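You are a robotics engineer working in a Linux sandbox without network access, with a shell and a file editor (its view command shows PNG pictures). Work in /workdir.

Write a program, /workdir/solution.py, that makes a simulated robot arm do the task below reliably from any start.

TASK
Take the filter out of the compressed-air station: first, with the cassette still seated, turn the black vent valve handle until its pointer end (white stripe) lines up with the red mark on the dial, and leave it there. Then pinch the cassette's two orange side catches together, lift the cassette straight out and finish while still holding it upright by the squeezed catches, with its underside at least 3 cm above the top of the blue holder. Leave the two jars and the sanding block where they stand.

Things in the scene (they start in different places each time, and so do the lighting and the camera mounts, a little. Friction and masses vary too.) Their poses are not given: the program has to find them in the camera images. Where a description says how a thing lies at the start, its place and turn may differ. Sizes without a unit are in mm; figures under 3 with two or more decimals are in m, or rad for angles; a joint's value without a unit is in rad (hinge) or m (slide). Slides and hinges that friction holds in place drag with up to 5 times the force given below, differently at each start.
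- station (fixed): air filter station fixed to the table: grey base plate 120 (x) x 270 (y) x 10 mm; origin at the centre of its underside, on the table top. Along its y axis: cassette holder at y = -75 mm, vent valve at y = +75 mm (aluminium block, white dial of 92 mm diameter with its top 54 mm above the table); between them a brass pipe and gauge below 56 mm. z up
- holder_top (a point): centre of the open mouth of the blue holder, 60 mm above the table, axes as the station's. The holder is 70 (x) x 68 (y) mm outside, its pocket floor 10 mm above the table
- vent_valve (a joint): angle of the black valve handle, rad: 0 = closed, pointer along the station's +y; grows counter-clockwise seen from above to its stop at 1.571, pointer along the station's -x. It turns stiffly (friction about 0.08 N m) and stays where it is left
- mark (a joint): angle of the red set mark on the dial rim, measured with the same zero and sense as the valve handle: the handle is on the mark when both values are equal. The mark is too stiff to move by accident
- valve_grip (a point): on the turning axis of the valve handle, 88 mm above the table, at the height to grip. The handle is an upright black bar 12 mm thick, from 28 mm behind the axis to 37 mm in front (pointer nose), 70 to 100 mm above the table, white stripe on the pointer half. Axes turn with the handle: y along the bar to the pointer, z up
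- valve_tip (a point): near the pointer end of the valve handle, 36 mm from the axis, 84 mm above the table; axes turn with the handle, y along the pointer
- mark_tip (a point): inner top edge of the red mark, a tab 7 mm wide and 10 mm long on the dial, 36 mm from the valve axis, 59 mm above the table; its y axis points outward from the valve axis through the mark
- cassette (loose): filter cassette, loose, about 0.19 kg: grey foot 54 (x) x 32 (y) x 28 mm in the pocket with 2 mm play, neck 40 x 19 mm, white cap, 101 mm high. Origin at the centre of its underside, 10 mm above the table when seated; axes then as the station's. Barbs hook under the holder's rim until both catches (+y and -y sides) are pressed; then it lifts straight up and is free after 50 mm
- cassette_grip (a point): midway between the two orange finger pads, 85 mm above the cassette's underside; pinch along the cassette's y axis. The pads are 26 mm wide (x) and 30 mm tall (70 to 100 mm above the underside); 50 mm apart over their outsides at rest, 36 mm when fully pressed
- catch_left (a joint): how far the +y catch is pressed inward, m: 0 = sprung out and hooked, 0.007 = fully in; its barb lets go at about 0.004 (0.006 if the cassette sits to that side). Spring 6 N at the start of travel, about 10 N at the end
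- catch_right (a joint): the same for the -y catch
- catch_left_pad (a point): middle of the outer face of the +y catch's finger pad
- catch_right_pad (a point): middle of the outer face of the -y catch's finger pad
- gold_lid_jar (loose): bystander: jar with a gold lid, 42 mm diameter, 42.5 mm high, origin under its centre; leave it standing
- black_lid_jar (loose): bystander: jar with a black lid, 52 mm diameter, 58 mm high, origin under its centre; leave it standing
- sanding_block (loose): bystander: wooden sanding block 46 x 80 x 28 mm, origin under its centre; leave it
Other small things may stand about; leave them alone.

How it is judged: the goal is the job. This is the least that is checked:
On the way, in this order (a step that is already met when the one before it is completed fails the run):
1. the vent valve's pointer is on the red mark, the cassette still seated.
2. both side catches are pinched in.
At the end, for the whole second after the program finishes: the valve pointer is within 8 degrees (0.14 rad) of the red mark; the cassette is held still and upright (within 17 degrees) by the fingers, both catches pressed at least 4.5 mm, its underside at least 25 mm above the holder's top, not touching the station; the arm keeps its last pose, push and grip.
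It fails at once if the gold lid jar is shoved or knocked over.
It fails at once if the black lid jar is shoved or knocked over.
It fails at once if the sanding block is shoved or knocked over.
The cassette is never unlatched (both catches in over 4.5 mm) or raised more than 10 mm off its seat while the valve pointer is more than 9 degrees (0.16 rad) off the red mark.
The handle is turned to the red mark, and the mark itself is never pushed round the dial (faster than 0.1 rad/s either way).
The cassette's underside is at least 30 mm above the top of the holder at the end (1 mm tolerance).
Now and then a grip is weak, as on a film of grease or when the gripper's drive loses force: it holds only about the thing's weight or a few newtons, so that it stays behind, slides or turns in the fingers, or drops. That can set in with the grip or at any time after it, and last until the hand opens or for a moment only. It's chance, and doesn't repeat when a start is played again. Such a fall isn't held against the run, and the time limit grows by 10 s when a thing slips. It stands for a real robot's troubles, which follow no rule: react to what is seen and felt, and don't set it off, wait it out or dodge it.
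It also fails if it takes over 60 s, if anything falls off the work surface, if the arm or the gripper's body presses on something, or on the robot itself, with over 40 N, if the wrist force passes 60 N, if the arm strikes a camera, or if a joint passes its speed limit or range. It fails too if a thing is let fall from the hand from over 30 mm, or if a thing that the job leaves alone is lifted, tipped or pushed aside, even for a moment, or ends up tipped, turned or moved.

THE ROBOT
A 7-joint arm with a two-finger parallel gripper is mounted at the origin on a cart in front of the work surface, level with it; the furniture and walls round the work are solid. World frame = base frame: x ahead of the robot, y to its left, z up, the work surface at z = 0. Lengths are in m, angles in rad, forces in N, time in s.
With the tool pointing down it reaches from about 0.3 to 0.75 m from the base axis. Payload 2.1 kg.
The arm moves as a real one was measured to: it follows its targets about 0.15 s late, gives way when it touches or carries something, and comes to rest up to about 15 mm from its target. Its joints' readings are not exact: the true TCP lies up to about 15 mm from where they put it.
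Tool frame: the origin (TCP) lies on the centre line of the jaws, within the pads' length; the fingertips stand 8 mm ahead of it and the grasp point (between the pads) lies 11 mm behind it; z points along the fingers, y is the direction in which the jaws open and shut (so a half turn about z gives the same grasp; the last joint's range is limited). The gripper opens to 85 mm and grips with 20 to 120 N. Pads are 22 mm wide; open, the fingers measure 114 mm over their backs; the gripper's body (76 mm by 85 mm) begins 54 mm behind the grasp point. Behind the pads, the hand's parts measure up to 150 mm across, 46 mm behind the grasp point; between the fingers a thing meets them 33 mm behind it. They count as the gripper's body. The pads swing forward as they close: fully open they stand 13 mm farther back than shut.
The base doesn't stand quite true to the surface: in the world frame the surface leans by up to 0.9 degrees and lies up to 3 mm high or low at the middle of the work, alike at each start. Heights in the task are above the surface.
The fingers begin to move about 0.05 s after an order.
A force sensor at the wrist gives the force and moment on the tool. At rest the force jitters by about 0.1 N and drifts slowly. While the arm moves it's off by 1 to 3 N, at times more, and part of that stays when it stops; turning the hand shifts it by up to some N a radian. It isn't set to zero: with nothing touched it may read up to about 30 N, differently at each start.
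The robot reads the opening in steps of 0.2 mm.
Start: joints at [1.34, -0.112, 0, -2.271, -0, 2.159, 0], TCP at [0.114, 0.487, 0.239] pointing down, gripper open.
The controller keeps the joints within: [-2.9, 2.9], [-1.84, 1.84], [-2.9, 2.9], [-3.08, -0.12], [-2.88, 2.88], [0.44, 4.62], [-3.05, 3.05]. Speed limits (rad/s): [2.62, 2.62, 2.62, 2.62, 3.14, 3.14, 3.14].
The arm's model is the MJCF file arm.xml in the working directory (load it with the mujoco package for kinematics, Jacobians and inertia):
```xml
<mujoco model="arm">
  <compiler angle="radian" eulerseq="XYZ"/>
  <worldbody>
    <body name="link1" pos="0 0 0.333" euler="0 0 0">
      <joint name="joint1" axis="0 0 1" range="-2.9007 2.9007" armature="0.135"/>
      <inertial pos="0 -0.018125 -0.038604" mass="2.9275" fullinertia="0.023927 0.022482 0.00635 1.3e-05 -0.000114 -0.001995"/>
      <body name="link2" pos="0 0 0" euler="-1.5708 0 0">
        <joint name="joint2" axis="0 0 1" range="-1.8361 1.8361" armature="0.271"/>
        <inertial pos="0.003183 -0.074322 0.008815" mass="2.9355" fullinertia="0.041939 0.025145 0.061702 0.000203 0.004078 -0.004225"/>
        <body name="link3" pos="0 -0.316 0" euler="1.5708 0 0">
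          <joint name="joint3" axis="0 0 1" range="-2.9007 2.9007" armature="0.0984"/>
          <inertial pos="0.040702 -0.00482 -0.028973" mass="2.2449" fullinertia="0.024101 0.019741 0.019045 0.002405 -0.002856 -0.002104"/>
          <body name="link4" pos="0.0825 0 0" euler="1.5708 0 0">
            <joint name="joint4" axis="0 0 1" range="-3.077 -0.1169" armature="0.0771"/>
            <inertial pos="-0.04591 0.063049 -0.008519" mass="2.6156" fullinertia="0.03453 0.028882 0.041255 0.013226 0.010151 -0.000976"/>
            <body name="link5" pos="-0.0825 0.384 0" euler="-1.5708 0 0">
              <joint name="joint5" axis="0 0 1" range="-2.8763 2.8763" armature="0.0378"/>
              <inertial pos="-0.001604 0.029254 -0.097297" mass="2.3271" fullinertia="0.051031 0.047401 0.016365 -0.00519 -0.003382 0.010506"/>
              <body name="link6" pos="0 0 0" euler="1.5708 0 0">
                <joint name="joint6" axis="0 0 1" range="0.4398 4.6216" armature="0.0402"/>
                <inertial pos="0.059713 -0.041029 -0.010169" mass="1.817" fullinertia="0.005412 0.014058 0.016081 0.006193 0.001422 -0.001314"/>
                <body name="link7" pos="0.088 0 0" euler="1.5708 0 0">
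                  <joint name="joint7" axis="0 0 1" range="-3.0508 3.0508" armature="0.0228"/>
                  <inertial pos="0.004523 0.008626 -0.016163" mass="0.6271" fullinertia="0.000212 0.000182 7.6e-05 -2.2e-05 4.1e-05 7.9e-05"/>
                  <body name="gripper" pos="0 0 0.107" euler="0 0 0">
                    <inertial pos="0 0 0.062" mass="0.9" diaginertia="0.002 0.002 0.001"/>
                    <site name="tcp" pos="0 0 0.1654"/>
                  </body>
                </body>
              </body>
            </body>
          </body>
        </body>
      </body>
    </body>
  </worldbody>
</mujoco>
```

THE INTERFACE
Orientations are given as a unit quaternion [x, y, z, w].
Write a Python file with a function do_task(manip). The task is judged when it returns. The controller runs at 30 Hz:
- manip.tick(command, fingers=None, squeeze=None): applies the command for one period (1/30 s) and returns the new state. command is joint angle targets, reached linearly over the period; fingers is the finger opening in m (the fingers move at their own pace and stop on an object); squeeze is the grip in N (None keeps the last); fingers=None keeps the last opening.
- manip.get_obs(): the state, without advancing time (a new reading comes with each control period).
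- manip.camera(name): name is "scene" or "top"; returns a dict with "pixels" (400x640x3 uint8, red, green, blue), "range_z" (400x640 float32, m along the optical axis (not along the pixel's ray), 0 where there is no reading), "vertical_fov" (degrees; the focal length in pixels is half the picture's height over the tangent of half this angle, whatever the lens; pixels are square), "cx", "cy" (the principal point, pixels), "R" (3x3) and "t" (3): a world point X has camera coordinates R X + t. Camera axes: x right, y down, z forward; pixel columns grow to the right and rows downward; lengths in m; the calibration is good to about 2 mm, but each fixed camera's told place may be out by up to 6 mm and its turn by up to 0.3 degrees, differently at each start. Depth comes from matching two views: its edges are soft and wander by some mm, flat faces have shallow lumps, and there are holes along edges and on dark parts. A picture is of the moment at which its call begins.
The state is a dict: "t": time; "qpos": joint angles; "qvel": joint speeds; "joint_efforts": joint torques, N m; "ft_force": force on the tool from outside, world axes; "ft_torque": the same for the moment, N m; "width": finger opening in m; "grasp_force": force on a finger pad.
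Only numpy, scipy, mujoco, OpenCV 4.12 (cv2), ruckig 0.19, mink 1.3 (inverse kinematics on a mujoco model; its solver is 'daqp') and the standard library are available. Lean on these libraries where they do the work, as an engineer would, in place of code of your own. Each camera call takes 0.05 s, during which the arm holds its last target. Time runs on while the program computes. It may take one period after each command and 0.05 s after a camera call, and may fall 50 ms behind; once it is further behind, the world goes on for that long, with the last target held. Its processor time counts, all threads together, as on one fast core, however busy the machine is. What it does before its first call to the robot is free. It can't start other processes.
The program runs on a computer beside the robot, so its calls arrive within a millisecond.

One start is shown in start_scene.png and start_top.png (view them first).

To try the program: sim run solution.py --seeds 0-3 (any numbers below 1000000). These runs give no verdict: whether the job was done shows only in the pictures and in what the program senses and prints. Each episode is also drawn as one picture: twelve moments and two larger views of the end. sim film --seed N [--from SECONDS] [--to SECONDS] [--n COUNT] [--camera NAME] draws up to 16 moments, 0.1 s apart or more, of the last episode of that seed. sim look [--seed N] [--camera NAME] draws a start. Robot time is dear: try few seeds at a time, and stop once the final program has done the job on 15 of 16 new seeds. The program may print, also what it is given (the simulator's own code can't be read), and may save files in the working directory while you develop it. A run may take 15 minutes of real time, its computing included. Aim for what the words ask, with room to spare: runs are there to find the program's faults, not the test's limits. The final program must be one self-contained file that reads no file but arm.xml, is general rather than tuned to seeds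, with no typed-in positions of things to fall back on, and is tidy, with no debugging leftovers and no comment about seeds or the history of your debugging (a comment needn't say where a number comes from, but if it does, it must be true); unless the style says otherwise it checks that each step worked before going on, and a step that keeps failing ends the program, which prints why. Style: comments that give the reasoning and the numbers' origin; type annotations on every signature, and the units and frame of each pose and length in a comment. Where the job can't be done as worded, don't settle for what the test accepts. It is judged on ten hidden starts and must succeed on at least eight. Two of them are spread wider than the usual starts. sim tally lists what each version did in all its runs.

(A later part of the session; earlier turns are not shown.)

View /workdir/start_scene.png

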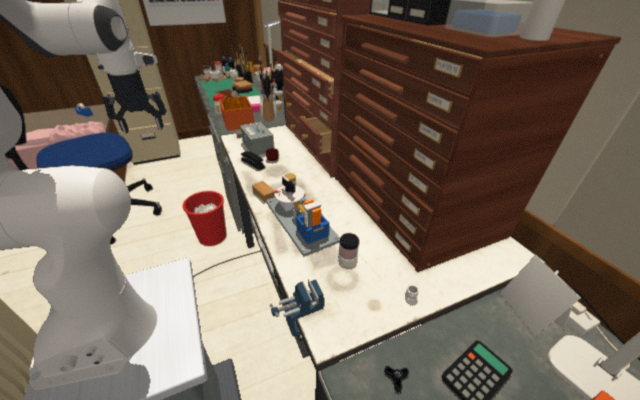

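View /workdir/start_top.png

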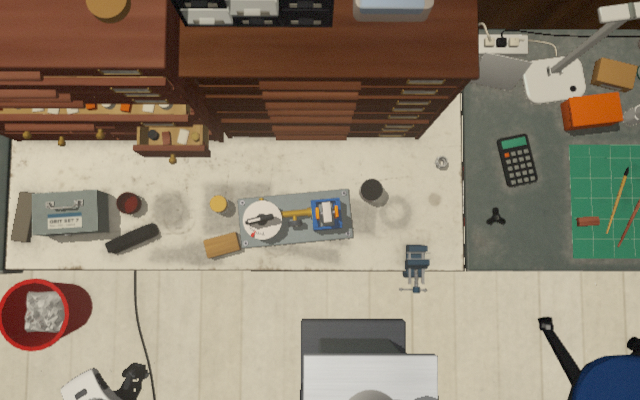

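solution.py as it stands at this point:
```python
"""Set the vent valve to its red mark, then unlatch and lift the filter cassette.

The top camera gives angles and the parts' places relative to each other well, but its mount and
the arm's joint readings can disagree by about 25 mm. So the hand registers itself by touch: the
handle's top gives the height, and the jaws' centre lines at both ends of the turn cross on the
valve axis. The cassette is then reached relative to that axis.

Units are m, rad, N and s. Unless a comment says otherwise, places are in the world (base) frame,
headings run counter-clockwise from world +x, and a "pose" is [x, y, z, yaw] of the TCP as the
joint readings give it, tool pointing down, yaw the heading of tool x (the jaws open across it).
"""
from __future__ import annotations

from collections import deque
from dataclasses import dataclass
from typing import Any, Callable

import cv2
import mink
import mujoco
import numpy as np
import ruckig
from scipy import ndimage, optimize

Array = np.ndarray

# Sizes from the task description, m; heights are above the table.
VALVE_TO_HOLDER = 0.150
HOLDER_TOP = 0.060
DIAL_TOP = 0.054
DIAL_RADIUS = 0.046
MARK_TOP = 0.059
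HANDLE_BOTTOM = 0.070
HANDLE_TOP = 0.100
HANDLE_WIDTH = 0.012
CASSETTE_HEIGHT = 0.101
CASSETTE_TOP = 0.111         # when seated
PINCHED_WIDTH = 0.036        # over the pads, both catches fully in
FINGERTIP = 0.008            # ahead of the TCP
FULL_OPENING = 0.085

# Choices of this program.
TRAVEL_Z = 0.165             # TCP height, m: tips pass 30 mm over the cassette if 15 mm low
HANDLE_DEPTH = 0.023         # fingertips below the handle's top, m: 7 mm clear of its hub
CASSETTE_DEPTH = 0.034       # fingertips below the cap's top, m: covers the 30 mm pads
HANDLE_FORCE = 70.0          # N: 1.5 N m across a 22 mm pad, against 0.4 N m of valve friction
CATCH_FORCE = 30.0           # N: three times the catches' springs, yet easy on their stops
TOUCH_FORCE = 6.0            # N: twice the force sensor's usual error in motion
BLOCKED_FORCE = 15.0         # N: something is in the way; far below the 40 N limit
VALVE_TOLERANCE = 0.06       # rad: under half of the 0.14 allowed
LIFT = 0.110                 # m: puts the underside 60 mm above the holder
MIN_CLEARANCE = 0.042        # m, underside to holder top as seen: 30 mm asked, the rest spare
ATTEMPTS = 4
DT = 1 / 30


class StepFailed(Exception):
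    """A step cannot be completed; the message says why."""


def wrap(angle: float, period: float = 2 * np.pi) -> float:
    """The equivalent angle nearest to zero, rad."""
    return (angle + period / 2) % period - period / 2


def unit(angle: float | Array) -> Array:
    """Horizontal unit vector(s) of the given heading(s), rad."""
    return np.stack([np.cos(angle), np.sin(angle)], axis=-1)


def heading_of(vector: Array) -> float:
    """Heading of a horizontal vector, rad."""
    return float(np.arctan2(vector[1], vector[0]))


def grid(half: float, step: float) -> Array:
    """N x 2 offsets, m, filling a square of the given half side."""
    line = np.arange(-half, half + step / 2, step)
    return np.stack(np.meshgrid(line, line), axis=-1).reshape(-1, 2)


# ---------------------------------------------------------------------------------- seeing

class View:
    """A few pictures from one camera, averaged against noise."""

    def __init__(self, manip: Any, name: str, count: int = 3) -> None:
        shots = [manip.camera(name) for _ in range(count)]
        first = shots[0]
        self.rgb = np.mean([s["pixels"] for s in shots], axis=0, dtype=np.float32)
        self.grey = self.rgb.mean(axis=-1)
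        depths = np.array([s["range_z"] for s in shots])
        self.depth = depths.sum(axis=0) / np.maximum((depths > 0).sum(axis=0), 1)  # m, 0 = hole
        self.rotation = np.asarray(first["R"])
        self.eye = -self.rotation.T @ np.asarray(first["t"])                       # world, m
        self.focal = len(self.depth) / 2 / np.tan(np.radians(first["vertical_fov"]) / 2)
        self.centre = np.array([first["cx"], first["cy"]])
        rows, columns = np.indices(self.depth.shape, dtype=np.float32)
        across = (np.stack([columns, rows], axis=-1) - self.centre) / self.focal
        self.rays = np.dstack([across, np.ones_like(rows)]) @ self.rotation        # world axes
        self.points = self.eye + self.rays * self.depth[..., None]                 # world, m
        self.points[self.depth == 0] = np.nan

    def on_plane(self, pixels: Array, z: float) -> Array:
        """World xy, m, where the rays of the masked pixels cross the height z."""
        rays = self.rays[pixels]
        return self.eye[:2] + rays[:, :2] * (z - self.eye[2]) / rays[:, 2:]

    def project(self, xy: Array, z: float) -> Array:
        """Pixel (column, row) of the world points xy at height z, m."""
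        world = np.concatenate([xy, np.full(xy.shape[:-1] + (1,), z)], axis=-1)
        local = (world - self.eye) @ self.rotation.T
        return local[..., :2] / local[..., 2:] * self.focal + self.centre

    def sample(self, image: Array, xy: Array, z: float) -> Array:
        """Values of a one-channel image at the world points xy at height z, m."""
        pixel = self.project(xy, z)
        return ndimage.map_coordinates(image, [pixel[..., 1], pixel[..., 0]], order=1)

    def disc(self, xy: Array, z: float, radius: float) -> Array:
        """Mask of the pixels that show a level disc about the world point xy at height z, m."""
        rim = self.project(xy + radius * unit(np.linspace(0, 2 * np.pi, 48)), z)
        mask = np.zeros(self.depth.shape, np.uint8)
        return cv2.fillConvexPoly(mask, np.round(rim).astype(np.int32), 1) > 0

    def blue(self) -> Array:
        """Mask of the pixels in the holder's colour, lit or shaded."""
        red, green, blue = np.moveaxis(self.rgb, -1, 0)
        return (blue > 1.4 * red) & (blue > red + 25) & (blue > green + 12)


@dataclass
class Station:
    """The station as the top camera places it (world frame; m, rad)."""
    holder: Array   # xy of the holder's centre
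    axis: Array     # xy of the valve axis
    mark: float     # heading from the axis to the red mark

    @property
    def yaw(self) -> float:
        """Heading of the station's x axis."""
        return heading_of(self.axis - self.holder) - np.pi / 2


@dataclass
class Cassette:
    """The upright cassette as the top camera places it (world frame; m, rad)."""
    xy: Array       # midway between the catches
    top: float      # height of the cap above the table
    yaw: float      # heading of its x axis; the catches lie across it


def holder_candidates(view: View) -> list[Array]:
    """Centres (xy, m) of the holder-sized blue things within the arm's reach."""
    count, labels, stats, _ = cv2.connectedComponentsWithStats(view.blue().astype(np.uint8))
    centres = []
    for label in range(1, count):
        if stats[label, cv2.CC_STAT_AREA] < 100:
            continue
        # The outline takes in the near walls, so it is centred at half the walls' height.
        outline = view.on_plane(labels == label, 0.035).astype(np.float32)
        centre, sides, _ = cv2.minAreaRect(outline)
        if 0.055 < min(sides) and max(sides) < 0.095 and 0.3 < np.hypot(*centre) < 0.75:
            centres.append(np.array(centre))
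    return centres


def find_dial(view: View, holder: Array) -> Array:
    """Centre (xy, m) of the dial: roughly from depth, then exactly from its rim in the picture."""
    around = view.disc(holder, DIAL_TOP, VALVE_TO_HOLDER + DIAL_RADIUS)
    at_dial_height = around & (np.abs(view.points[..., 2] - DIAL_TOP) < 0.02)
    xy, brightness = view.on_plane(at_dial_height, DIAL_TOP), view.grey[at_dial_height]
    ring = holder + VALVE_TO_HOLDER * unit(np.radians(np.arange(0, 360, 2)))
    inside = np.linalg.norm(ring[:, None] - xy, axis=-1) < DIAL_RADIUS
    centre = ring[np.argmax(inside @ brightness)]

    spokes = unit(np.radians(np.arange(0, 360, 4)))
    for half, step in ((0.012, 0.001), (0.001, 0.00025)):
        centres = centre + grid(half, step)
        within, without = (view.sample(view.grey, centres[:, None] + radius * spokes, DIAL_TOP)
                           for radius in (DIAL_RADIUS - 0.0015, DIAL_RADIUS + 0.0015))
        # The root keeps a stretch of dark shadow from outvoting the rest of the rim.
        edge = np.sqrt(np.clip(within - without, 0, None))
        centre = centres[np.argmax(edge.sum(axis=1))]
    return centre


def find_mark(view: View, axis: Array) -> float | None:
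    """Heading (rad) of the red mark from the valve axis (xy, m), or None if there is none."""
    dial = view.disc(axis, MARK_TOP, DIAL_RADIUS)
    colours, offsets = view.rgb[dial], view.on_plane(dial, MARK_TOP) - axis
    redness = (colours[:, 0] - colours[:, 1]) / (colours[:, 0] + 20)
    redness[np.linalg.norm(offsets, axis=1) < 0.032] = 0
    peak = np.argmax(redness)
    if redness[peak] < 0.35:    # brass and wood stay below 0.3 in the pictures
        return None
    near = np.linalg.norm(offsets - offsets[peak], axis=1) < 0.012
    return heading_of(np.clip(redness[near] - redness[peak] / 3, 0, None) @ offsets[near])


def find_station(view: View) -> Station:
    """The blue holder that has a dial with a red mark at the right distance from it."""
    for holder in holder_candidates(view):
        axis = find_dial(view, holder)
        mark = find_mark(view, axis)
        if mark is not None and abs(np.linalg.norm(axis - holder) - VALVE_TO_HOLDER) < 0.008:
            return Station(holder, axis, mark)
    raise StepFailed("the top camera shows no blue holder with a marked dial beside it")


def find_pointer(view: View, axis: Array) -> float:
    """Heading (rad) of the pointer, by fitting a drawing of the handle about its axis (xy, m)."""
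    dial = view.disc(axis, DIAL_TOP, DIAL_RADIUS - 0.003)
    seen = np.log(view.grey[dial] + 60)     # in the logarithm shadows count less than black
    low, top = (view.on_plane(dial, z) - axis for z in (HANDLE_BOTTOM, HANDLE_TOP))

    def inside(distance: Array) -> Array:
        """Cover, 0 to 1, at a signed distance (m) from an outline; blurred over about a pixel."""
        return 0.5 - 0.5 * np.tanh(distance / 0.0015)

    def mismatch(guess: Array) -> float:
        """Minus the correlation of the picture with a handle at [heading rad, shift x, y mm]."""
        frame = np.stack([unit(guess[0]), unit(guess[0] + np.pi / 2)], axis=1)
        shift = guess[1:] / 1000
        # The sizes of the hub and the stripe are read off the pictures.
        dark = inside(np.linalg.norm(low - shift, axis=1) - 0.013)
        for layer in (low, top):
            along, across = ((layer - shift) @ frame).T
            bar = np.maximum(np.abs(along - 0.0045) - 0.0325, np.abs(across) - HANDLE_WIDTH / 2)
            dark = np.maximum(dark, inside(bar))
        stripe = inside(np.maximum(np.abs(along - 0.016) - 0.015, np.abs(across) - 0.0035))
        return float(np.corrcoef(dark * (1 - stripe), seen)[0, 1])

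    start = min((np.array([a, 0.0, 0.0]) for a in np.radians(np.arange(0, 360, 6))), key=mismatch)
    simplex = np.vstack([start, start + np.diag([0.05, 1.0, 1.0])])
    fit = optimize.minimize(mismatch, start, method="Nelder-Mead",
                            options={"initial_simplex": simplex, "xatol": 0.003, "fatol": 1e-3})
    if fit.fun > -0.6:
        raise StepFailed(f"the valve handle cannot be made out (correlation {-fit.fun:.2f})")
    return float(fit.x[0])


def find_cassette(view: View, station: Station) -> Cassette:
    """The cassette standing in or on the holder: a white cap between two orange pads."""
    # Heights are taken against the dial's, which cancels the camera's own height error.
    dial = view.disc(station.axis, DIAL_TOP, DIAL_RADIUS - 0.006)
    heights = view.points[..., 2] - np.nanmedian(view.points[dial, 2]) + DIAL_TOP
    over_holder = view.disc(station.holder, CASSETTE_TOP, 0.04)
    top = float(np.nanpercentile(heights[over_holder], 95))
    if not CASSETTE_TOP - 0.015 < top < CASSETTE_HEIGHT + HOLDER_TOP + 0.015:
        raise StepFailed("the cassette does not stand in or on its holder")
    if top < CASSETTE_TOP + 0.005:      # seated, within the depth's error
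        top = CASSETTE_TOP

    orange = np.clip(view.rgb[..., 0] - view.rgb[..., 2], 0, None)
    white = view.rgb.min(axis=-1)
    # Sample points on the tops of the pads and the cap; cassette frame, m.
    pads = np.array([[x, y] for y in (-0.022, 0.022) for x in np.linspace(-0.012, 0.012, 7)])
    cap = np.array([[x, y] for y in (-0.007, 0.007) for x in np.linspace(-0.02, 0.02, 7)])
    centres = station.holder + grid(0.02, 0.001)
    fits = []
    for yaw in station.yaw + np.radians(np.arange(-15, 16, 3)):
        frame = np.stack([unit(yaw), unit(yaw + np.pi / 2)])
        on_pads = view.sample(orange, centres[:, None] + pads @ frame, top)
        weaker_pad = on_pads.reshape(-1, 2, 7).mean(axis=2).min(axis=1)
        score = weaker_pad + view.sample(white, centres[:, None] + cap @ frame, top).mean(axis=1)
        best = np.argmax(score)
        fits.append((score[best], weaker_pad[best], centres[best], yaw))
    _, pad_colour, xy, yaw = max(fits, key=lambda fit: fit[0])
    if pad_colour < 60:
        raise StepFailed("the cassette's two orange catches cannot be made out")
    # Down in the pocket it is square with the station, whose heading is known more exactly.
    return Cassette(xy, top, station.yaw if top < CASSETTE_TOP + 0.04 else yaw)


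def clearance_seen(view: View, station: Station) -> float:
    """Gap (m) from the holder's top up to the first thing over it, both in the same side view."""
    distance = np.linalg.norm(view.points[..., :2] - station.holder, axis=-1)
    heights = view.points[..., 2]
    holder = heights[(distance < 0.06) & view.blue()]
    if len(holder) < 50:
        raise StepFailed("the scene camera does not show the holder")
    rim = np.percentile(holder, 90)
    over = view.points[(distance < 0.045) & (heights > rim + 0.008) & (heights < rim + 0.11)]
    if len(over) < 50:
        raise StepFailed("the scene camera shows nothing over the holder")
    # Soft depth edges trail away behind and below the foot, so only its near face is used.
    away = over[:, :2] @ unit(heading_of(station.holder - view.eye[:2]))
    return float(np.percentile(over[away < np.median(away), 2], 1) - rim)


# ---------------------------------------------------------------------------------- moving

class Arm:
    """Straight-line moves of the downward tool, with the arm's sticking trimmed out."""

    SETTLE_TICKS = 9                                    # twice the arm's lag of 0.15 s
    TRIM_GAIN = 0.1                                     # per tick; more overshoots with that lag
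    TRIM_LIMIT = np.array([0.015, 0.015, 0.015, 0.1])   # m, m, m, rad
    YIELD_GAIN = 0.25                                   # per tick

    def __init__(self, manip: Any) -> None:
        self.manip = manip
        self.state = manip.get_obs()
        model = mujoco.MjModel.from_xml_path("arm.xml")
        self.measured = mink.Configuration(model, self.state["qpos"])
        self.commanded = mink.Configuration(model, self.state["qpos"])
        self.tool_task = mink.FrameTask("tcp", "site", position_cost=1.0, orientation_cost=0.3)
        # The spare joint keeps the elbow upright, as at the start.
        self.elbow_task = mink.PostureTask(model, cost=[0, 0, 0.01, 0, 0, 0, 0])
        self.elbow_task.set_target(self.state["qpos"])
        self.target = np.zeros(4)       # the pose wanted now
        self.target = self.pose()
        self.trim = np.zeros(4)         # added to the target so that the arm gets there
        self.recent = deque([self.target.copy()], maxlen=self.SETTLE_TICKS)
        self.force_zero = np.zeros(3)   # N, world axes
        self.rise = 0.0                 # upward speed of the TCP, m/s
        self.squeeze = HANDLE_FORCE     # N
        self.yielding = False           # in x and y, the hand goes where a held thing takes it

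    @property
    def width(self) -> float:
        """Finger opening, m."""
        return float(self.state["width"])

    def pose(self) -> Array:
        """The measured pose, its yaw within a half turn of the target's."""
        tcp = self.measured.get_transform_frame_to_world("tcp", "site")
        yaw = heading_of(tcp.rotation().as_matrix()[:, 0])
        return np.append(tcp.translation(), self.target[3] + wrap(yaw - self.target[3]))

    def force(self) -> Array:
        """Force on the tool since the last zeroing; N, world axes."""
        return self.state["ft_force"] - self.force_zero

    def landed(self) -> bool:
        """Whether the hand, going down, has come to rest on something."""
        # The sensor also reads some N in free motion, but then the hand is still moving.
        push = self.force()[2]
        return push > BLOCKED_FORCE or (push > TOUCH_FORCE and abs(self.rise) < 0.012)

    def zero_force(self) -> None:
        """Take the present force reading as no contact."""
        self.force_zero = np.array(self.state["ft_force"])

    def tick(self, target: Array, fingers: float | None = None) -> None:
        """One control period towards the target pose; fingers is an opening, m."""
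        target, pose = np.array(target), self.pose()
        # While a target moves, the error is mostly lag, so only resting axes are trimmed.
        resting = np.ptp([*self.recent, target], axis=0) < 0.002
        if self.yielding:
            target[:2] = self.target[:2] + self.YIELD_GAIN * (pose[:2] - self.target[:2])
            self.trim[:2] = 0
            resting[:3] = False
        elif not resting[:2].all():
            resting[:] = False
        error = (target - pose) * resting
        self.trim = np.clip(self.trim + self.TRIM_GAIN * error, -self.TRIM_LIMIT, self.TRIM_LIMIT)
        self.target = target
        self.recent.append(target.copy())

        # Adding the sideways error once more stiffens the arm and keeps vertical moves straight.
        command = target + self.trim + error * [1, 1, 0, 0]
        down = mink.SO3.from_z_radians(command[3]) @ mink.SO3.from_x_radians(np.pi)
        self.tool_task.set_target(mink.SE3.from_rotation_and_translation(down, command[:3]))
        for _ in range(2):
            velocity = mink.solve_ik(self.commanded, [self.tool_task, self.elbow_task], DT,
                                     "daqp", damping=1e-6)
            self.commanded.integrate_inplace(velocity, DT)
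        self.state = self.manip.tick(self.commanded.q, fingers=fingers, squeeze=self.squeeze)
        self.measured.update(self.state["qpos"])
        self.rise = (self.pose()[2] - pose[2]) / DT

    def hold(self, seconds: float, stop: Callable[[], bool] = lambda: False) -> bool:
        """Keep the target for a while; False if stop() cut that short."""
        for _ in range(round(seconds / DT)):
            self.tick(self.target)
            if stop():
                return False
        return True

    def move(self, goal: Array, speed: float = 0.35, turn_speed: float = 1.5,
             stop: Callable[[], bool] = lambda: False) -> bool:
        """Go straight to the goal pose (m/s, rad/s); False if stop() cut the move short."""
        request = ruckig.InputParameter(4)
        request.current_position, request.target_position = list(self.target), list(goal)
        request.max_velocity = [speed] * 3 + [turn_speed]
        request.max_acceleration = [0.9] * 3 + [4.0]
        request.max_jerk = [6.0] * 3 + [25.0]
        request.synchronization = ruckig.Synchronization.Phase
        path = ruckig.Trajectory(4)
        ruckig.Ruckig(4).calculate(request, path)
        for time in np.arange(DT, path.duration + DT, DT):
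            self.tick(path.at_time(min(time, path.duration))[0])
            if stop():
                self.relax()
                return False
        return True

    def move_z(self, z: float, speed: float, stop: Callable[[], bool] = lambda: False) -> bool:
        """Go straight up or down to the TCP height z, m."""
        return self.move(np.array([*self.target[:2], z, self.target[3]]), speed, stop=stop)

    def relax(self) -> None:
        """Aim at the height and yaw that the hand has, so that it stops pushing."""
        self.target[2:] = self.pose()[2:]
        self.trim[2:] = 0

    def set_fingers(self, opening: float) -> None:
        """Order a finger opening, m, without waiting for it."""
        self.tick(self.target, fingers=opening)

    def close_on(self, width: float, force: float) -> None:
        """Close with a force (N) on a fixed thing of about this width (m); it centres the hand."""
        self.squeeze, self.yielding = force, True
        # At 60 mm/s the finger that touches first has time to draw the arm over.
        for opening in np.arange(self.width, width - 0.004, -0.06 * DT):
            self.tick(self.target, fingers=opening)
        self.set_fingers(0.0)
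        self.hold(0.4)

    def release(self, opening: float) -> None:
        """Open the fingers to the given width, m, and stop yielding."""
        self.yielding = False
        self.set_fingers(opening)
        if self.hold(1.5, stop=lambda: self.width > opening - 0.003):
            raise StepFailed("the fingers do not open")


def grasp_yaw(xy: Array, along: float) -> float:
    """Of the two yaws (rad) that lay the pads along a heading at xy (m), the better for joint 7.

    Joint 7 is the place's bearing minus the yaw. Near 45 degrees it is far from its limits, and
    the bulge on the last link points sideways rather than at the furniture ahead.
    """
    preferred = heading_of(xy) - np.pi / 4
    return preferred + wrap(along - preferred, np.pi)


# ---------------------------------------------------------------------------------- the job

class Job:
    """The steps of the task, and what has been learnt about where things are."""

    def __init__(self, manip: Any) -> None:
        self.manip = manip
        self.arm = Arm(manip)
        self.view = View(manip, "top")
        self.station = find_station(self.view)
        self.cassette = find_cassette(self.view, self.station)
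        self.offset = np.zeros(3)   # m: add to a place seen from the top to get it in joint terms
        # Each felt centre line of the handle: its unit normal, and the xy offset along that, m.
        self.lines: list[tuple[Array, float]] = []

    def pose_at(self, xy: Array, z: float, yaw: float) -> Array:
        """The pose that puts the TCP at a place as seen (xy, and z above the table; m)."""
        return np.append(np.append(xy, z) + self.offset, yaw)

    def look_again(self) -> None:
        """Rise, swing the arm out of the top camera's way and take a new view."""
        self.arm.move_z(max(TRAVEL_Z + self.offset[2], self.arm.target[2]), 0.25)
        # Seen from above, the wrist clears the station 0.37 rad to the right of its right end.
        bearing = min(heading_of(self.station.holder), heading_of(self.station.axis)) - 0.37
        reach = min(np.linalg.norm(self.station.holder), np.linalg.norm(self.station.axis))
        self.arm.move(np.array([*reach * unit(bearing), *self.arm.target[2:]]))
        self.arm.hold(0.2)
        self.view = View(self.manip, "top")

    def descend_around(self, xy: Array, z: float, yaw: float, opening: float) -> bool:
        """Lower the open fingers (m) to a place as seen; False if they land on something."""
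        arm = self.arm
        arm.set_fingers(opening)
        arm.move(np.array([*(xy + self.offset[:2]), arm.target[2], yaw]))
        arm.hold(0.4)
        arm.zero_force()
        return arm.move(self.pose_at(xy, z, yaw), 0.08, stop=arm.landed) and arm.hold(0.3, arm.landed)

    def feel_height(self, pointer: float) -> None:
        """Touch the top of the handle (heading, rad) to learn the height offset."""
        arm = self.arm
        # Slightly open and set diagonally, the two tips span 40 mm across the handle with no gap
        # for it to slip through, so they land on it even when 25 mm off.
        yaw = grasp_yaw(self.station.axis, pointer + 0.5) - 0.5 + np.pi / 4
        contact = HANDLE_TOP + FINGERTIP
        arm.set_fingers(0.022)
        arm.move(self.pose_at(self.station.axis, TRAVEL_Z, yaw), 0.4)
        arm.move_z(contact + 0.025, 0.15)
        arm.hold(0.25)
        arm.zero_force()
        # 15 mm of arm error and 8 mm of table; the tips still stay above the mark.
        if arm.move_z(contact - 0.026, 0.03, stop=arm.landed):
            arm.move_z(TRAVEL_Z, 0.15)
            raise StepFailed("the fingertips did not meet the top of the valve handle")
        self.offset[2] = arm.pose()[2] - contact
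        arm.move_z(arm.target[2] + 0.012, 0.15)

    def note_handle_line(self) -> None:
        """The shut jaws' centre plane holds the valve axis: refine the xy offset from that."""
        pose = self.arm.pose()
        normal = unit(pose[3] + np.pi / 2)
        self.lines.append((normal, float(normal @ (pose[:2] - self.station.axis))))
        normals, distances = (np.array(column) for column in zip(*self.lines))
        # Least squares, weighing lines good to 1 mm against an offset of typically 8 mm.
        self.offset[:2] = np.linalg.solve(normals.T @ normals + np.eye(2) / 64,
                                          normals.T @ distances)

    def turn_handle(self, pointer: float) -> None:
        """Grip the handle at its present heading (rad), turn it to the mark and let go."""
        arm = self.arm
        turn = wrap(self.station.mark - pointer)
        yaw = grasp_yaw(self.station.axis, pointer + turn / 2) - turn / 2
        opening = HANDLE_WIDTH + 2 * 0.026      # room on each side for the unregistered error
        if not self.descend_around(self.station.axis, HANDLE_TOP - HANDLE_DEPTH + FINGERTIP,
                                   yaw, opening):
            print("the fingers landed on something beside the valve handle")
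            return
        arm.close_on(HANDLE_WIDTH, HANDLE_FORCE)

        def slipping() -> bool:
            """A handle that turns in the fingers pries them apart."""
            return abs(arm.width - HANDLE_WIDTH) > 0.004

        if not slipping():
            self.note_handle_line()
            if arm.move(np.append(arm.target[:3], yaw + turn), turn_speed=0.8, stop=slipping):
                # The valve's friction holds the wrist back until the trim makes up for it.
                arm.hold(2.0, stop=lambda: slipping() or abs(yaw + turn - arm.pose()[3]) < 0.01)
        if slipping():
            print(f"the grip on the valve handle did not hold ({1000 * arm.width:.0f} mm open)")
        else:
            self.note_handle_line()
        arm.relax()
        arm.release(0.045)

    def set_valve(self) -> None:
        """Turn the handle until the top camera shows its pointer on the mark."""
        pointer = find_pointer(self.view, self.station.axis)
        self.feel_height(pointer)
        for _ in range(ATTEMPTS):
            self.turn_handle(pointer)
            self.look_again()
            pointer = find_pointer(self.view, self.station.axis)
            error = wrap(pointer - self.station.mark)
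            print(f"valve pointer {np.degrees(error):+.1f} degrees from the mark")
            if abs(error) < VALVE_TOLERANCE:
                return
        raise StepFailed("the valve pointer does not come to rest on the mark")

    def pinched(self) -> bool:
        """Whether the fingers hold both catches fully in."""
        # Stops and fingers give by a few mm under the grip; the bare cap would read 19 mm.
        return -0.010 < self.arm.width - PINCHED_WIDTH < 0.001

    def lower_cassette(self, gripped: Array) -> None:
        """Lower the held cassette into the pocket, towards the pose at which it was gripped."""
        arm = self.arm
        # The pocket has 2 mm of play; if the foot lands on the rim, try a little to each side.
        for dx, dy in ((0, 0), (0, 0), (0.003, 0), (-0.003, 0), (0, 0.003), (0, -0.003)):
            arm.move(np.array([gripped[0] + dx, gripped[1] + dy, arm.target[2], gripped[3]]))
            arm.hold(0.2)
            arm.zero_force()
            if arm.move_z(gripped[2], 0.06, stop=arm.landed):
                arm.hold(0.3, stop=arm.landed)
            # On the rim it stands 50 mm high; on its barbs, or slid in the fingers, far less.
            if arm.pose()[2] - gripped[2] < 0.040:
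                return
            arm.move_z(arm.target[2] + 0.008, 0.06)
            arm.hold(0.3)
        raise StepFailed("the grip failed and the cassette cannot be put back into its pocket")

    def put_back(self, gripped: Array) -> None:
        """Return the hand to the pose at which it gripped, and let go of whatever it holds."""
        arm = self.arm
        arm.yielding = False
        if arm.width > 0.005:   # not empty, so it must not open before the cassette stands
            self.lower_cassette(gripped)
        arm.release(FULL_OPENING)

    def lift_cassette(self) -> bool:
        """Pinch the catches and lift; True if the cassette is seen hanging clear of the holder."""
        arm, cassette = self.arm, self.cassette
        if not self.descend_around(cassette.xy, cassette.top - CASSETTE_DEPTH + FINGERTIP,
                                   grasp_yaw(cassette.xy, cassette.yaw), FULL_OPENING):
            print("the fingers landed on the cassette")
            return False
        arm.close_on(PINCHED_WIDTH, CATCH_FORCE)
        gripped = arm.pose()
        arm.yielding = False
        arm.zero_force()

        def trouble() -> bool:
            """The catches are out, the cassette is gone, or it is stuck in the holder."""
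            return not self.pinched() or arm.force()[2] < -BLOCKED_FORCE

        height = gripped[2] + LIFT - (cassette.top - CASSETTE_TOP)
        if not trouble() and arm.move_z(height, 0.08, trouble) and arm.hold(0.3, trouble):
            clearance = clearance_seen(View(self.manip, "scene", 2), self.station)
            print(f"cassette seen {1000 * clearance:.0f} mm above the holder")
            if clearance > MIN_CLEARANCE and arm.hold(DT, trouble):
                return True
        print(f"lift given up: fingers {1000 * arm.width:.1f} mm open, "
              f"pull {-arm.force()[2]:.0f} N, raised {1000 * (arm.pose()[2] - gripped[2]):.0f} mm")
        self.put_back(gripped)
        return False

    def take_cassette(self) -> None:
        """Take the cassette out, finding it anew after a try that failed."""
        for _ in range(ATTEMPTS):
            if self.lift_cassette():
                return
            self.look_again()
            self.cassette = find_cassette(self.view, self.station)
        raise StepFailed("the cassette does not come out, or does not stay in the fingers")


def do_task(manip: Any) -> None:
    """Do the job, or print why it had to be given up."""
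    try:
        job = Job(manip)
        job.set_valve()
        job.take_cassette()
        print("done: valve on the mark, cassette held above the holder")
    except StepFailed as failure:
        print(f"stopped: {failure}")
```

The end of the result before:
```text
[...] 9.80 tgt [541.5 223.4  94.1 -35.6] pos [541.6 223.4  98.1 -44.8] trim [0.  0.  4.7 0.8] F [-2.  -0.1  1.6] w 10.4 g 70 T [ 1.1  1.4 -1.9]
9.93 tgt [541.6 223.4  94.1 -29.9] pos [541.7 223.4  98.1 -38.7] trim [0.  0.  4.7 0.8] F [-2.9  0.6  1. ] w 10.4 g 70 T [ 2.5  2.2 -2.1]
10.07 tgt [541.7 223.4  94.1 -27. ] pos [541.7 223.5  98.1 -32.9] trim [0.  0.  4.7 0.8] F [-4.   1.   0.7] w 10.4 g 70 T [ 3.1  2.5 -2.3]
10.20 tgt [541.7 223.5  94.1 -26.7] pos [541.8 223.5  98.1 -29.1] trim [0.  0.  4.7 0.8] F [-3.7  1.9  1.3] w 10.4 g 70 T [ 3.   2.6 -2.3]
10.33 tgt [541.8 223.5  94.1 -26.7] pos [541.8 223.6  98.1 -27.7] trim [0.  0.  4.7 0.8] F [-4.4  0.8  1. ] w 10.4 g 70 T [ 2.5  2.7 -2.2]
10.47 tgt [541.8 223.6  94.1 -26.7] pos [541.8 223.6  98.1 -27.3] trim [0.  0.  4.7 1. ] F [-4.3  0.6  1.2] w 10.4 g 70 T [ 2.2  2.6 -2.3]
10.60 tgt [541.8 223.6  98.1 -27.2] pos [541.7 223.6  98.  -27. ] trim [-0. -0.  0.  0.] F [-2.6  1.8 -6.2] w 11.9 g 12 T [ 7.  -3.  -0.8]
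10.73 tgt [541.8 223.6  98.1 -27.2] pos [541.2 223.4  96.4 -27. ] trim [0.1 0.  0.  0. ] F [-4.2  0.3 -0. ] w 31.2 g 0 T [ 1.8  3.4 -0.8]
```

```bash
cd /workdir; sed -i 's/HANDLE_WIDTH + 2 \* 0.026 /HANDLE_WIDTH + 2 * 0.028 /' solution.py
cat > inj.txt <<'E'

_S=dict(phase=0,n=0,z0=None,valve=0,m=0)
_t2=Arm.tick
def _tick2(s,target,fingers=None):
    z=s.pose()[2]
    if VALVE and _S['valve']==0 and s.yielding and s.width<.013 and s.squeeze>50:
        _S['m']+=1
        if _S['m']>32: fingers=.025;_S['valve']=1;print('INJECT valve')
    if _S['phase']==0 and s.squeeze<50 and s.width<.035:
        _S['z0']=_S['z0'] or z
        if z-_S['z0']>H: _S['phase']=1;fingers=W;print('INJECT',s.state['t'])
    elif _S['phase']==1:
        _S['n']+=1
        if _S['n']==N: fingers=0. if fingers is None else fingers;_S['phase']=2
    _t2(s,target,fingers)
Arm.tick=_tick2
E
mk(){ cat solution.py wrap.txt inj.txt > $1; echo "VALVE,H,W,N=$2" >> $1; }
mk i1.py "1,.075,.047,10**6"; mk i2.py "0,.09,.056,8"; mk i3.py "0,.03,.056,8"
sim run i1.py --seeds 8; sim run i2.py --seeds 9; sim run i3.py --seeds 10
```

```text
seed 8: ran (38.94 s, 0.17 s of it while the program computed)
  peaks (forces smoothed over 0.04 s; joint_speed as a share of its limit): {'wrist_N': 11.78, 'joint_speed': 0.43}
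  printed:
    Station(holder=array([0.45727259, 0.06999894]), axis=array([0.48531982, 0.21847011]), mark=2.4996409528872134) Cassette(xy=array([0.45627259, 0.07199894]), top=0.111, yaw=-0.1867067182493376)
      [4.5] feel_height -> None off [0.  0.  9.1] pose [ 0.4874  0.2198  0.1206 -0.8367] w 22.0 F [ 0.1 -0.4 -0. ]
      [7.0] descend_around -> True off [0.  0.  9.1] pose [ 0.485   0.2179  0.0953 -1.6228] w 67.9 F [ 0.4  0.3 -0.1]
      [8.4] note_handle_line -> None off [10.9 -0.6  9.1] pose [ 0.4963  0.2175  0.0968 -1.6281] w 10.6 F [ 0.4 -1.6  2.5]
    INJECT valve
    the grip on the valve handle did not hold (17 mm open)
      [11.8] look_again -> None off [10.9 -0.6  9.1] pose [ 0.4466 -0.1008  0.1716 -1.3623] w 45.0 F [-1.3  0.6  0.4]
    valve pointer -41.4 degrees from the mark
      [15.4] descend_around -> True off [10.9 -0.6  9.1] pose [ 0.497   0.2182  0.0945 -1.3667] w 67.9 F [ 0.   0.2 -0.4]
      [16.8] note_handle_line -> None off [11.3  2.9  9.1] pose [ 0.4975  0.2181  0.0938 -1.3672] w 10.7 F [-0.8 -1.  -0. ]
      [18.8] note_handle_line -> None off [11.2  3.6  9.1] pose [ 0.5     0.2195  0.0939 -0.6499] w 10.7 F [-1.9  0.1 -5.2]
      [21.5] look_again -> None off [11.2  3.6  9.1] pose [ 0.4466 -0.102   0.1722 -0.684 ] w 45.0 F [-3.8 -0.7 -0.3]
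    valve pointer -1.2 degrees from the mark
      [24.7] descend_around -> True off [11.2  3.6  9.1] pose [ 0.4682  0.0758  0.0911 -0.1849] w 85.1 F [-0.6  0.1 -0.8]
    INJECT 27.3
    lift given up: fingers 38.4 mm open, pull 3 N, raised 82 mm
      [29.4] put_back -> None off [11.2  3.6  9.1] pose [ 0.4703  0.0748  0.1089 -0.187 ] w 84.3 F [ 1.2 -0.7  2.3]
      [29.4] lift_cassette -> False off [11.2  3.6  9.1] pose [ 0.4703  0.0748  0.1089 -0.187 ] w 84.3 F [ 1.2 -0.7  2.3]
      [31.4] look_again -> None off [11.2  3.6  9.1] pose [ 0.452  -0.1003  0.1709 -0.2029] w 85.1 F [ 1.6 -0.3  2.3]
      [34.4] descend_around -> True off [11.2  3.6  9.1] pose [ 0.4697  0.0759  0.1071 -0.1895] w 85.1 F [-0.3 -0.4  0.1]
    cassette seen 62 mm above the holder
      [37.6] lift_cassette -> True off [11.2  3.6  9.1] pose [ 0.4669  0.0742  0.1985 -0.1862] w 32.3 F [-0.9 -0.3 -0.5]
    done: valve on the mark, cassette held above the holder
    log 69651
seed 8 drawn, picture: /workdir/pics/film_18_8.png
1 run
seed 9: ran (26.3 s, 0.12 s of it while the program computed)
  peaks (forces smoothed over 0.04 s; joint_speed as a share of its limit): {'wrist_N': 9.35, 'joint_speed': 0.43}
  printed:
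    Station(holder=array([0.54068428, 0.14977066]), axis=array([0.51538706, 0.29774183]), mark=2.9747787143128024) Cassette(xy=array([0.53968428, 0.14977066]), top=0.111, yaw=0.1693235473632002)
      [4.2] feel_height -> None off [0.  0.  9.6] pose [ 0.5179  0.2994  0.1214 -0.5438] w 22.0 F [-0.  -0.4 -0.1]
      [6.7] descend_around -> True off [0.  0.  9.6] pose [ 0.5153  0.2974  0.0959 -1.3291] w 67.9 F [-0.2  0.5  0.1]
      [8.2] note_handle_line -> None off [2.9 0.7 9.6] pose [ 0.5184  0.2983  0.0964 -1.3305] w 10.6 F [ 0.3 -0.2  1.4]
      [10.6] note_handle_line -> None off [3.  0.4 9.6] pose [ 0.5185  0.2981  0.0964 -0.1747] w 10.6 F [ 0.1 -3.7  1. ]
      [13.5] look_again -> None off [3.  0.4 9.6] pose [ 0.5479 -0.058   0.1744 -0.208 ] w 45.0 F [ 1.8 -1.4 -0.4]
    valve pointer -0.1 degrees from the mark
      [16.7] descend_around -> True off [3.  0.4 9.6] pose [0.5435 0.1505 0.0927 0.169 ] w 85.1 F [-0.4 -0.1 -0.6]
    INJECT 19.55
    lift given up: fingers 38.4 mm open, pull 3 N, raised 99 mm
      [22.8] put_back -> None off [3.  0.4 9.6] pose [0.546  0.1501 0.0948 0.1687] w 83.2 F [0.7 0.  1. ]
      [22.8] lift_cassette -> False off [3.  0.4 9.6] pose [0.546  0.1501 0.0948 0.1687] w 83.2 F [0.7 0.  1. ]
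      [24.9] look_again -> None off [3.  0.4 9.6] pose [ 0.5543 -0.0586  0.175   0.1479] w 85.1 F [0.8 0.8 0.5]
    stopped: the cassette does not stand in or on its holder
    log 54457
seed 9 drawn, picture: /workdir/pics/film_19_9.png
1 run
seed 10: ran (29.82 s, 0.12 s of it while the program computed)
  peaks (forces smoothed over 0.04 s; joint_speed as a share of its limit): {'wrist_N': 14.05, 'joint_speed': 0.43}
  printed:
    Station(holder=array([ 0.50244474, -0.00586525]), axis=array([0.53274197, 0.14210591]), mark=2.649444176764942) Cassette(xy=array([ 0.50144474, -0.00386525]), top=0.111, yaw=-0.20195951753630448)
      [4.6] feel_height -> None off [0.  0.  8.5] pose [ 0.5354  0.1429  0.12   -0.9273] w 22.0 F [-0.4 -0.6  0.1]
      [7.1] descend_around -> True off [0.  0.  8.5] pose [ 0.5323  0.1419  0.0948 -1.7124] w 67.9 F [ 0.1 -0.2  0.1]
      [8.5] note_handle_line -> None off [11.  -1.7  8.5] pose [ 0.5439  0.1405  0.0963 -1.7201] w 10.6 F [ 0.2 -1.6  2.4]
      [10.9] note_handle_line -> None off [10.9 -2.1  8.5] pose [ 0.5435  0.1401  0.0962 -0.5021] w 10.6 F [-4.6 -0.2  5.7]
      [13.7] look_again -> None off [10.9 -2.1  8.5] pose [ 0.4589 -0.1869  0.1719 -0.529 ] w 45.0 F [-1.   2.1  0.2]
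    valve pointer -0.3 degrees from the mark
      [16.9] descend_around -> True off [10.9 -2.1  8.5] pose [ 0.5132 -0.006   0.0907 -0.2026] w 85.1 F [-0.3 -0.1 -0.3]
    INJECT 18.9917
    lift given up: fingers 38.4 mm open, pull 3 N, raised 39 mm
    stopped: the grip failed and the cassette cannot be put back into its pocket
    log 72054
seed 10 drawn, picture: /workdir/pics/film_20_10.png
1 run
```

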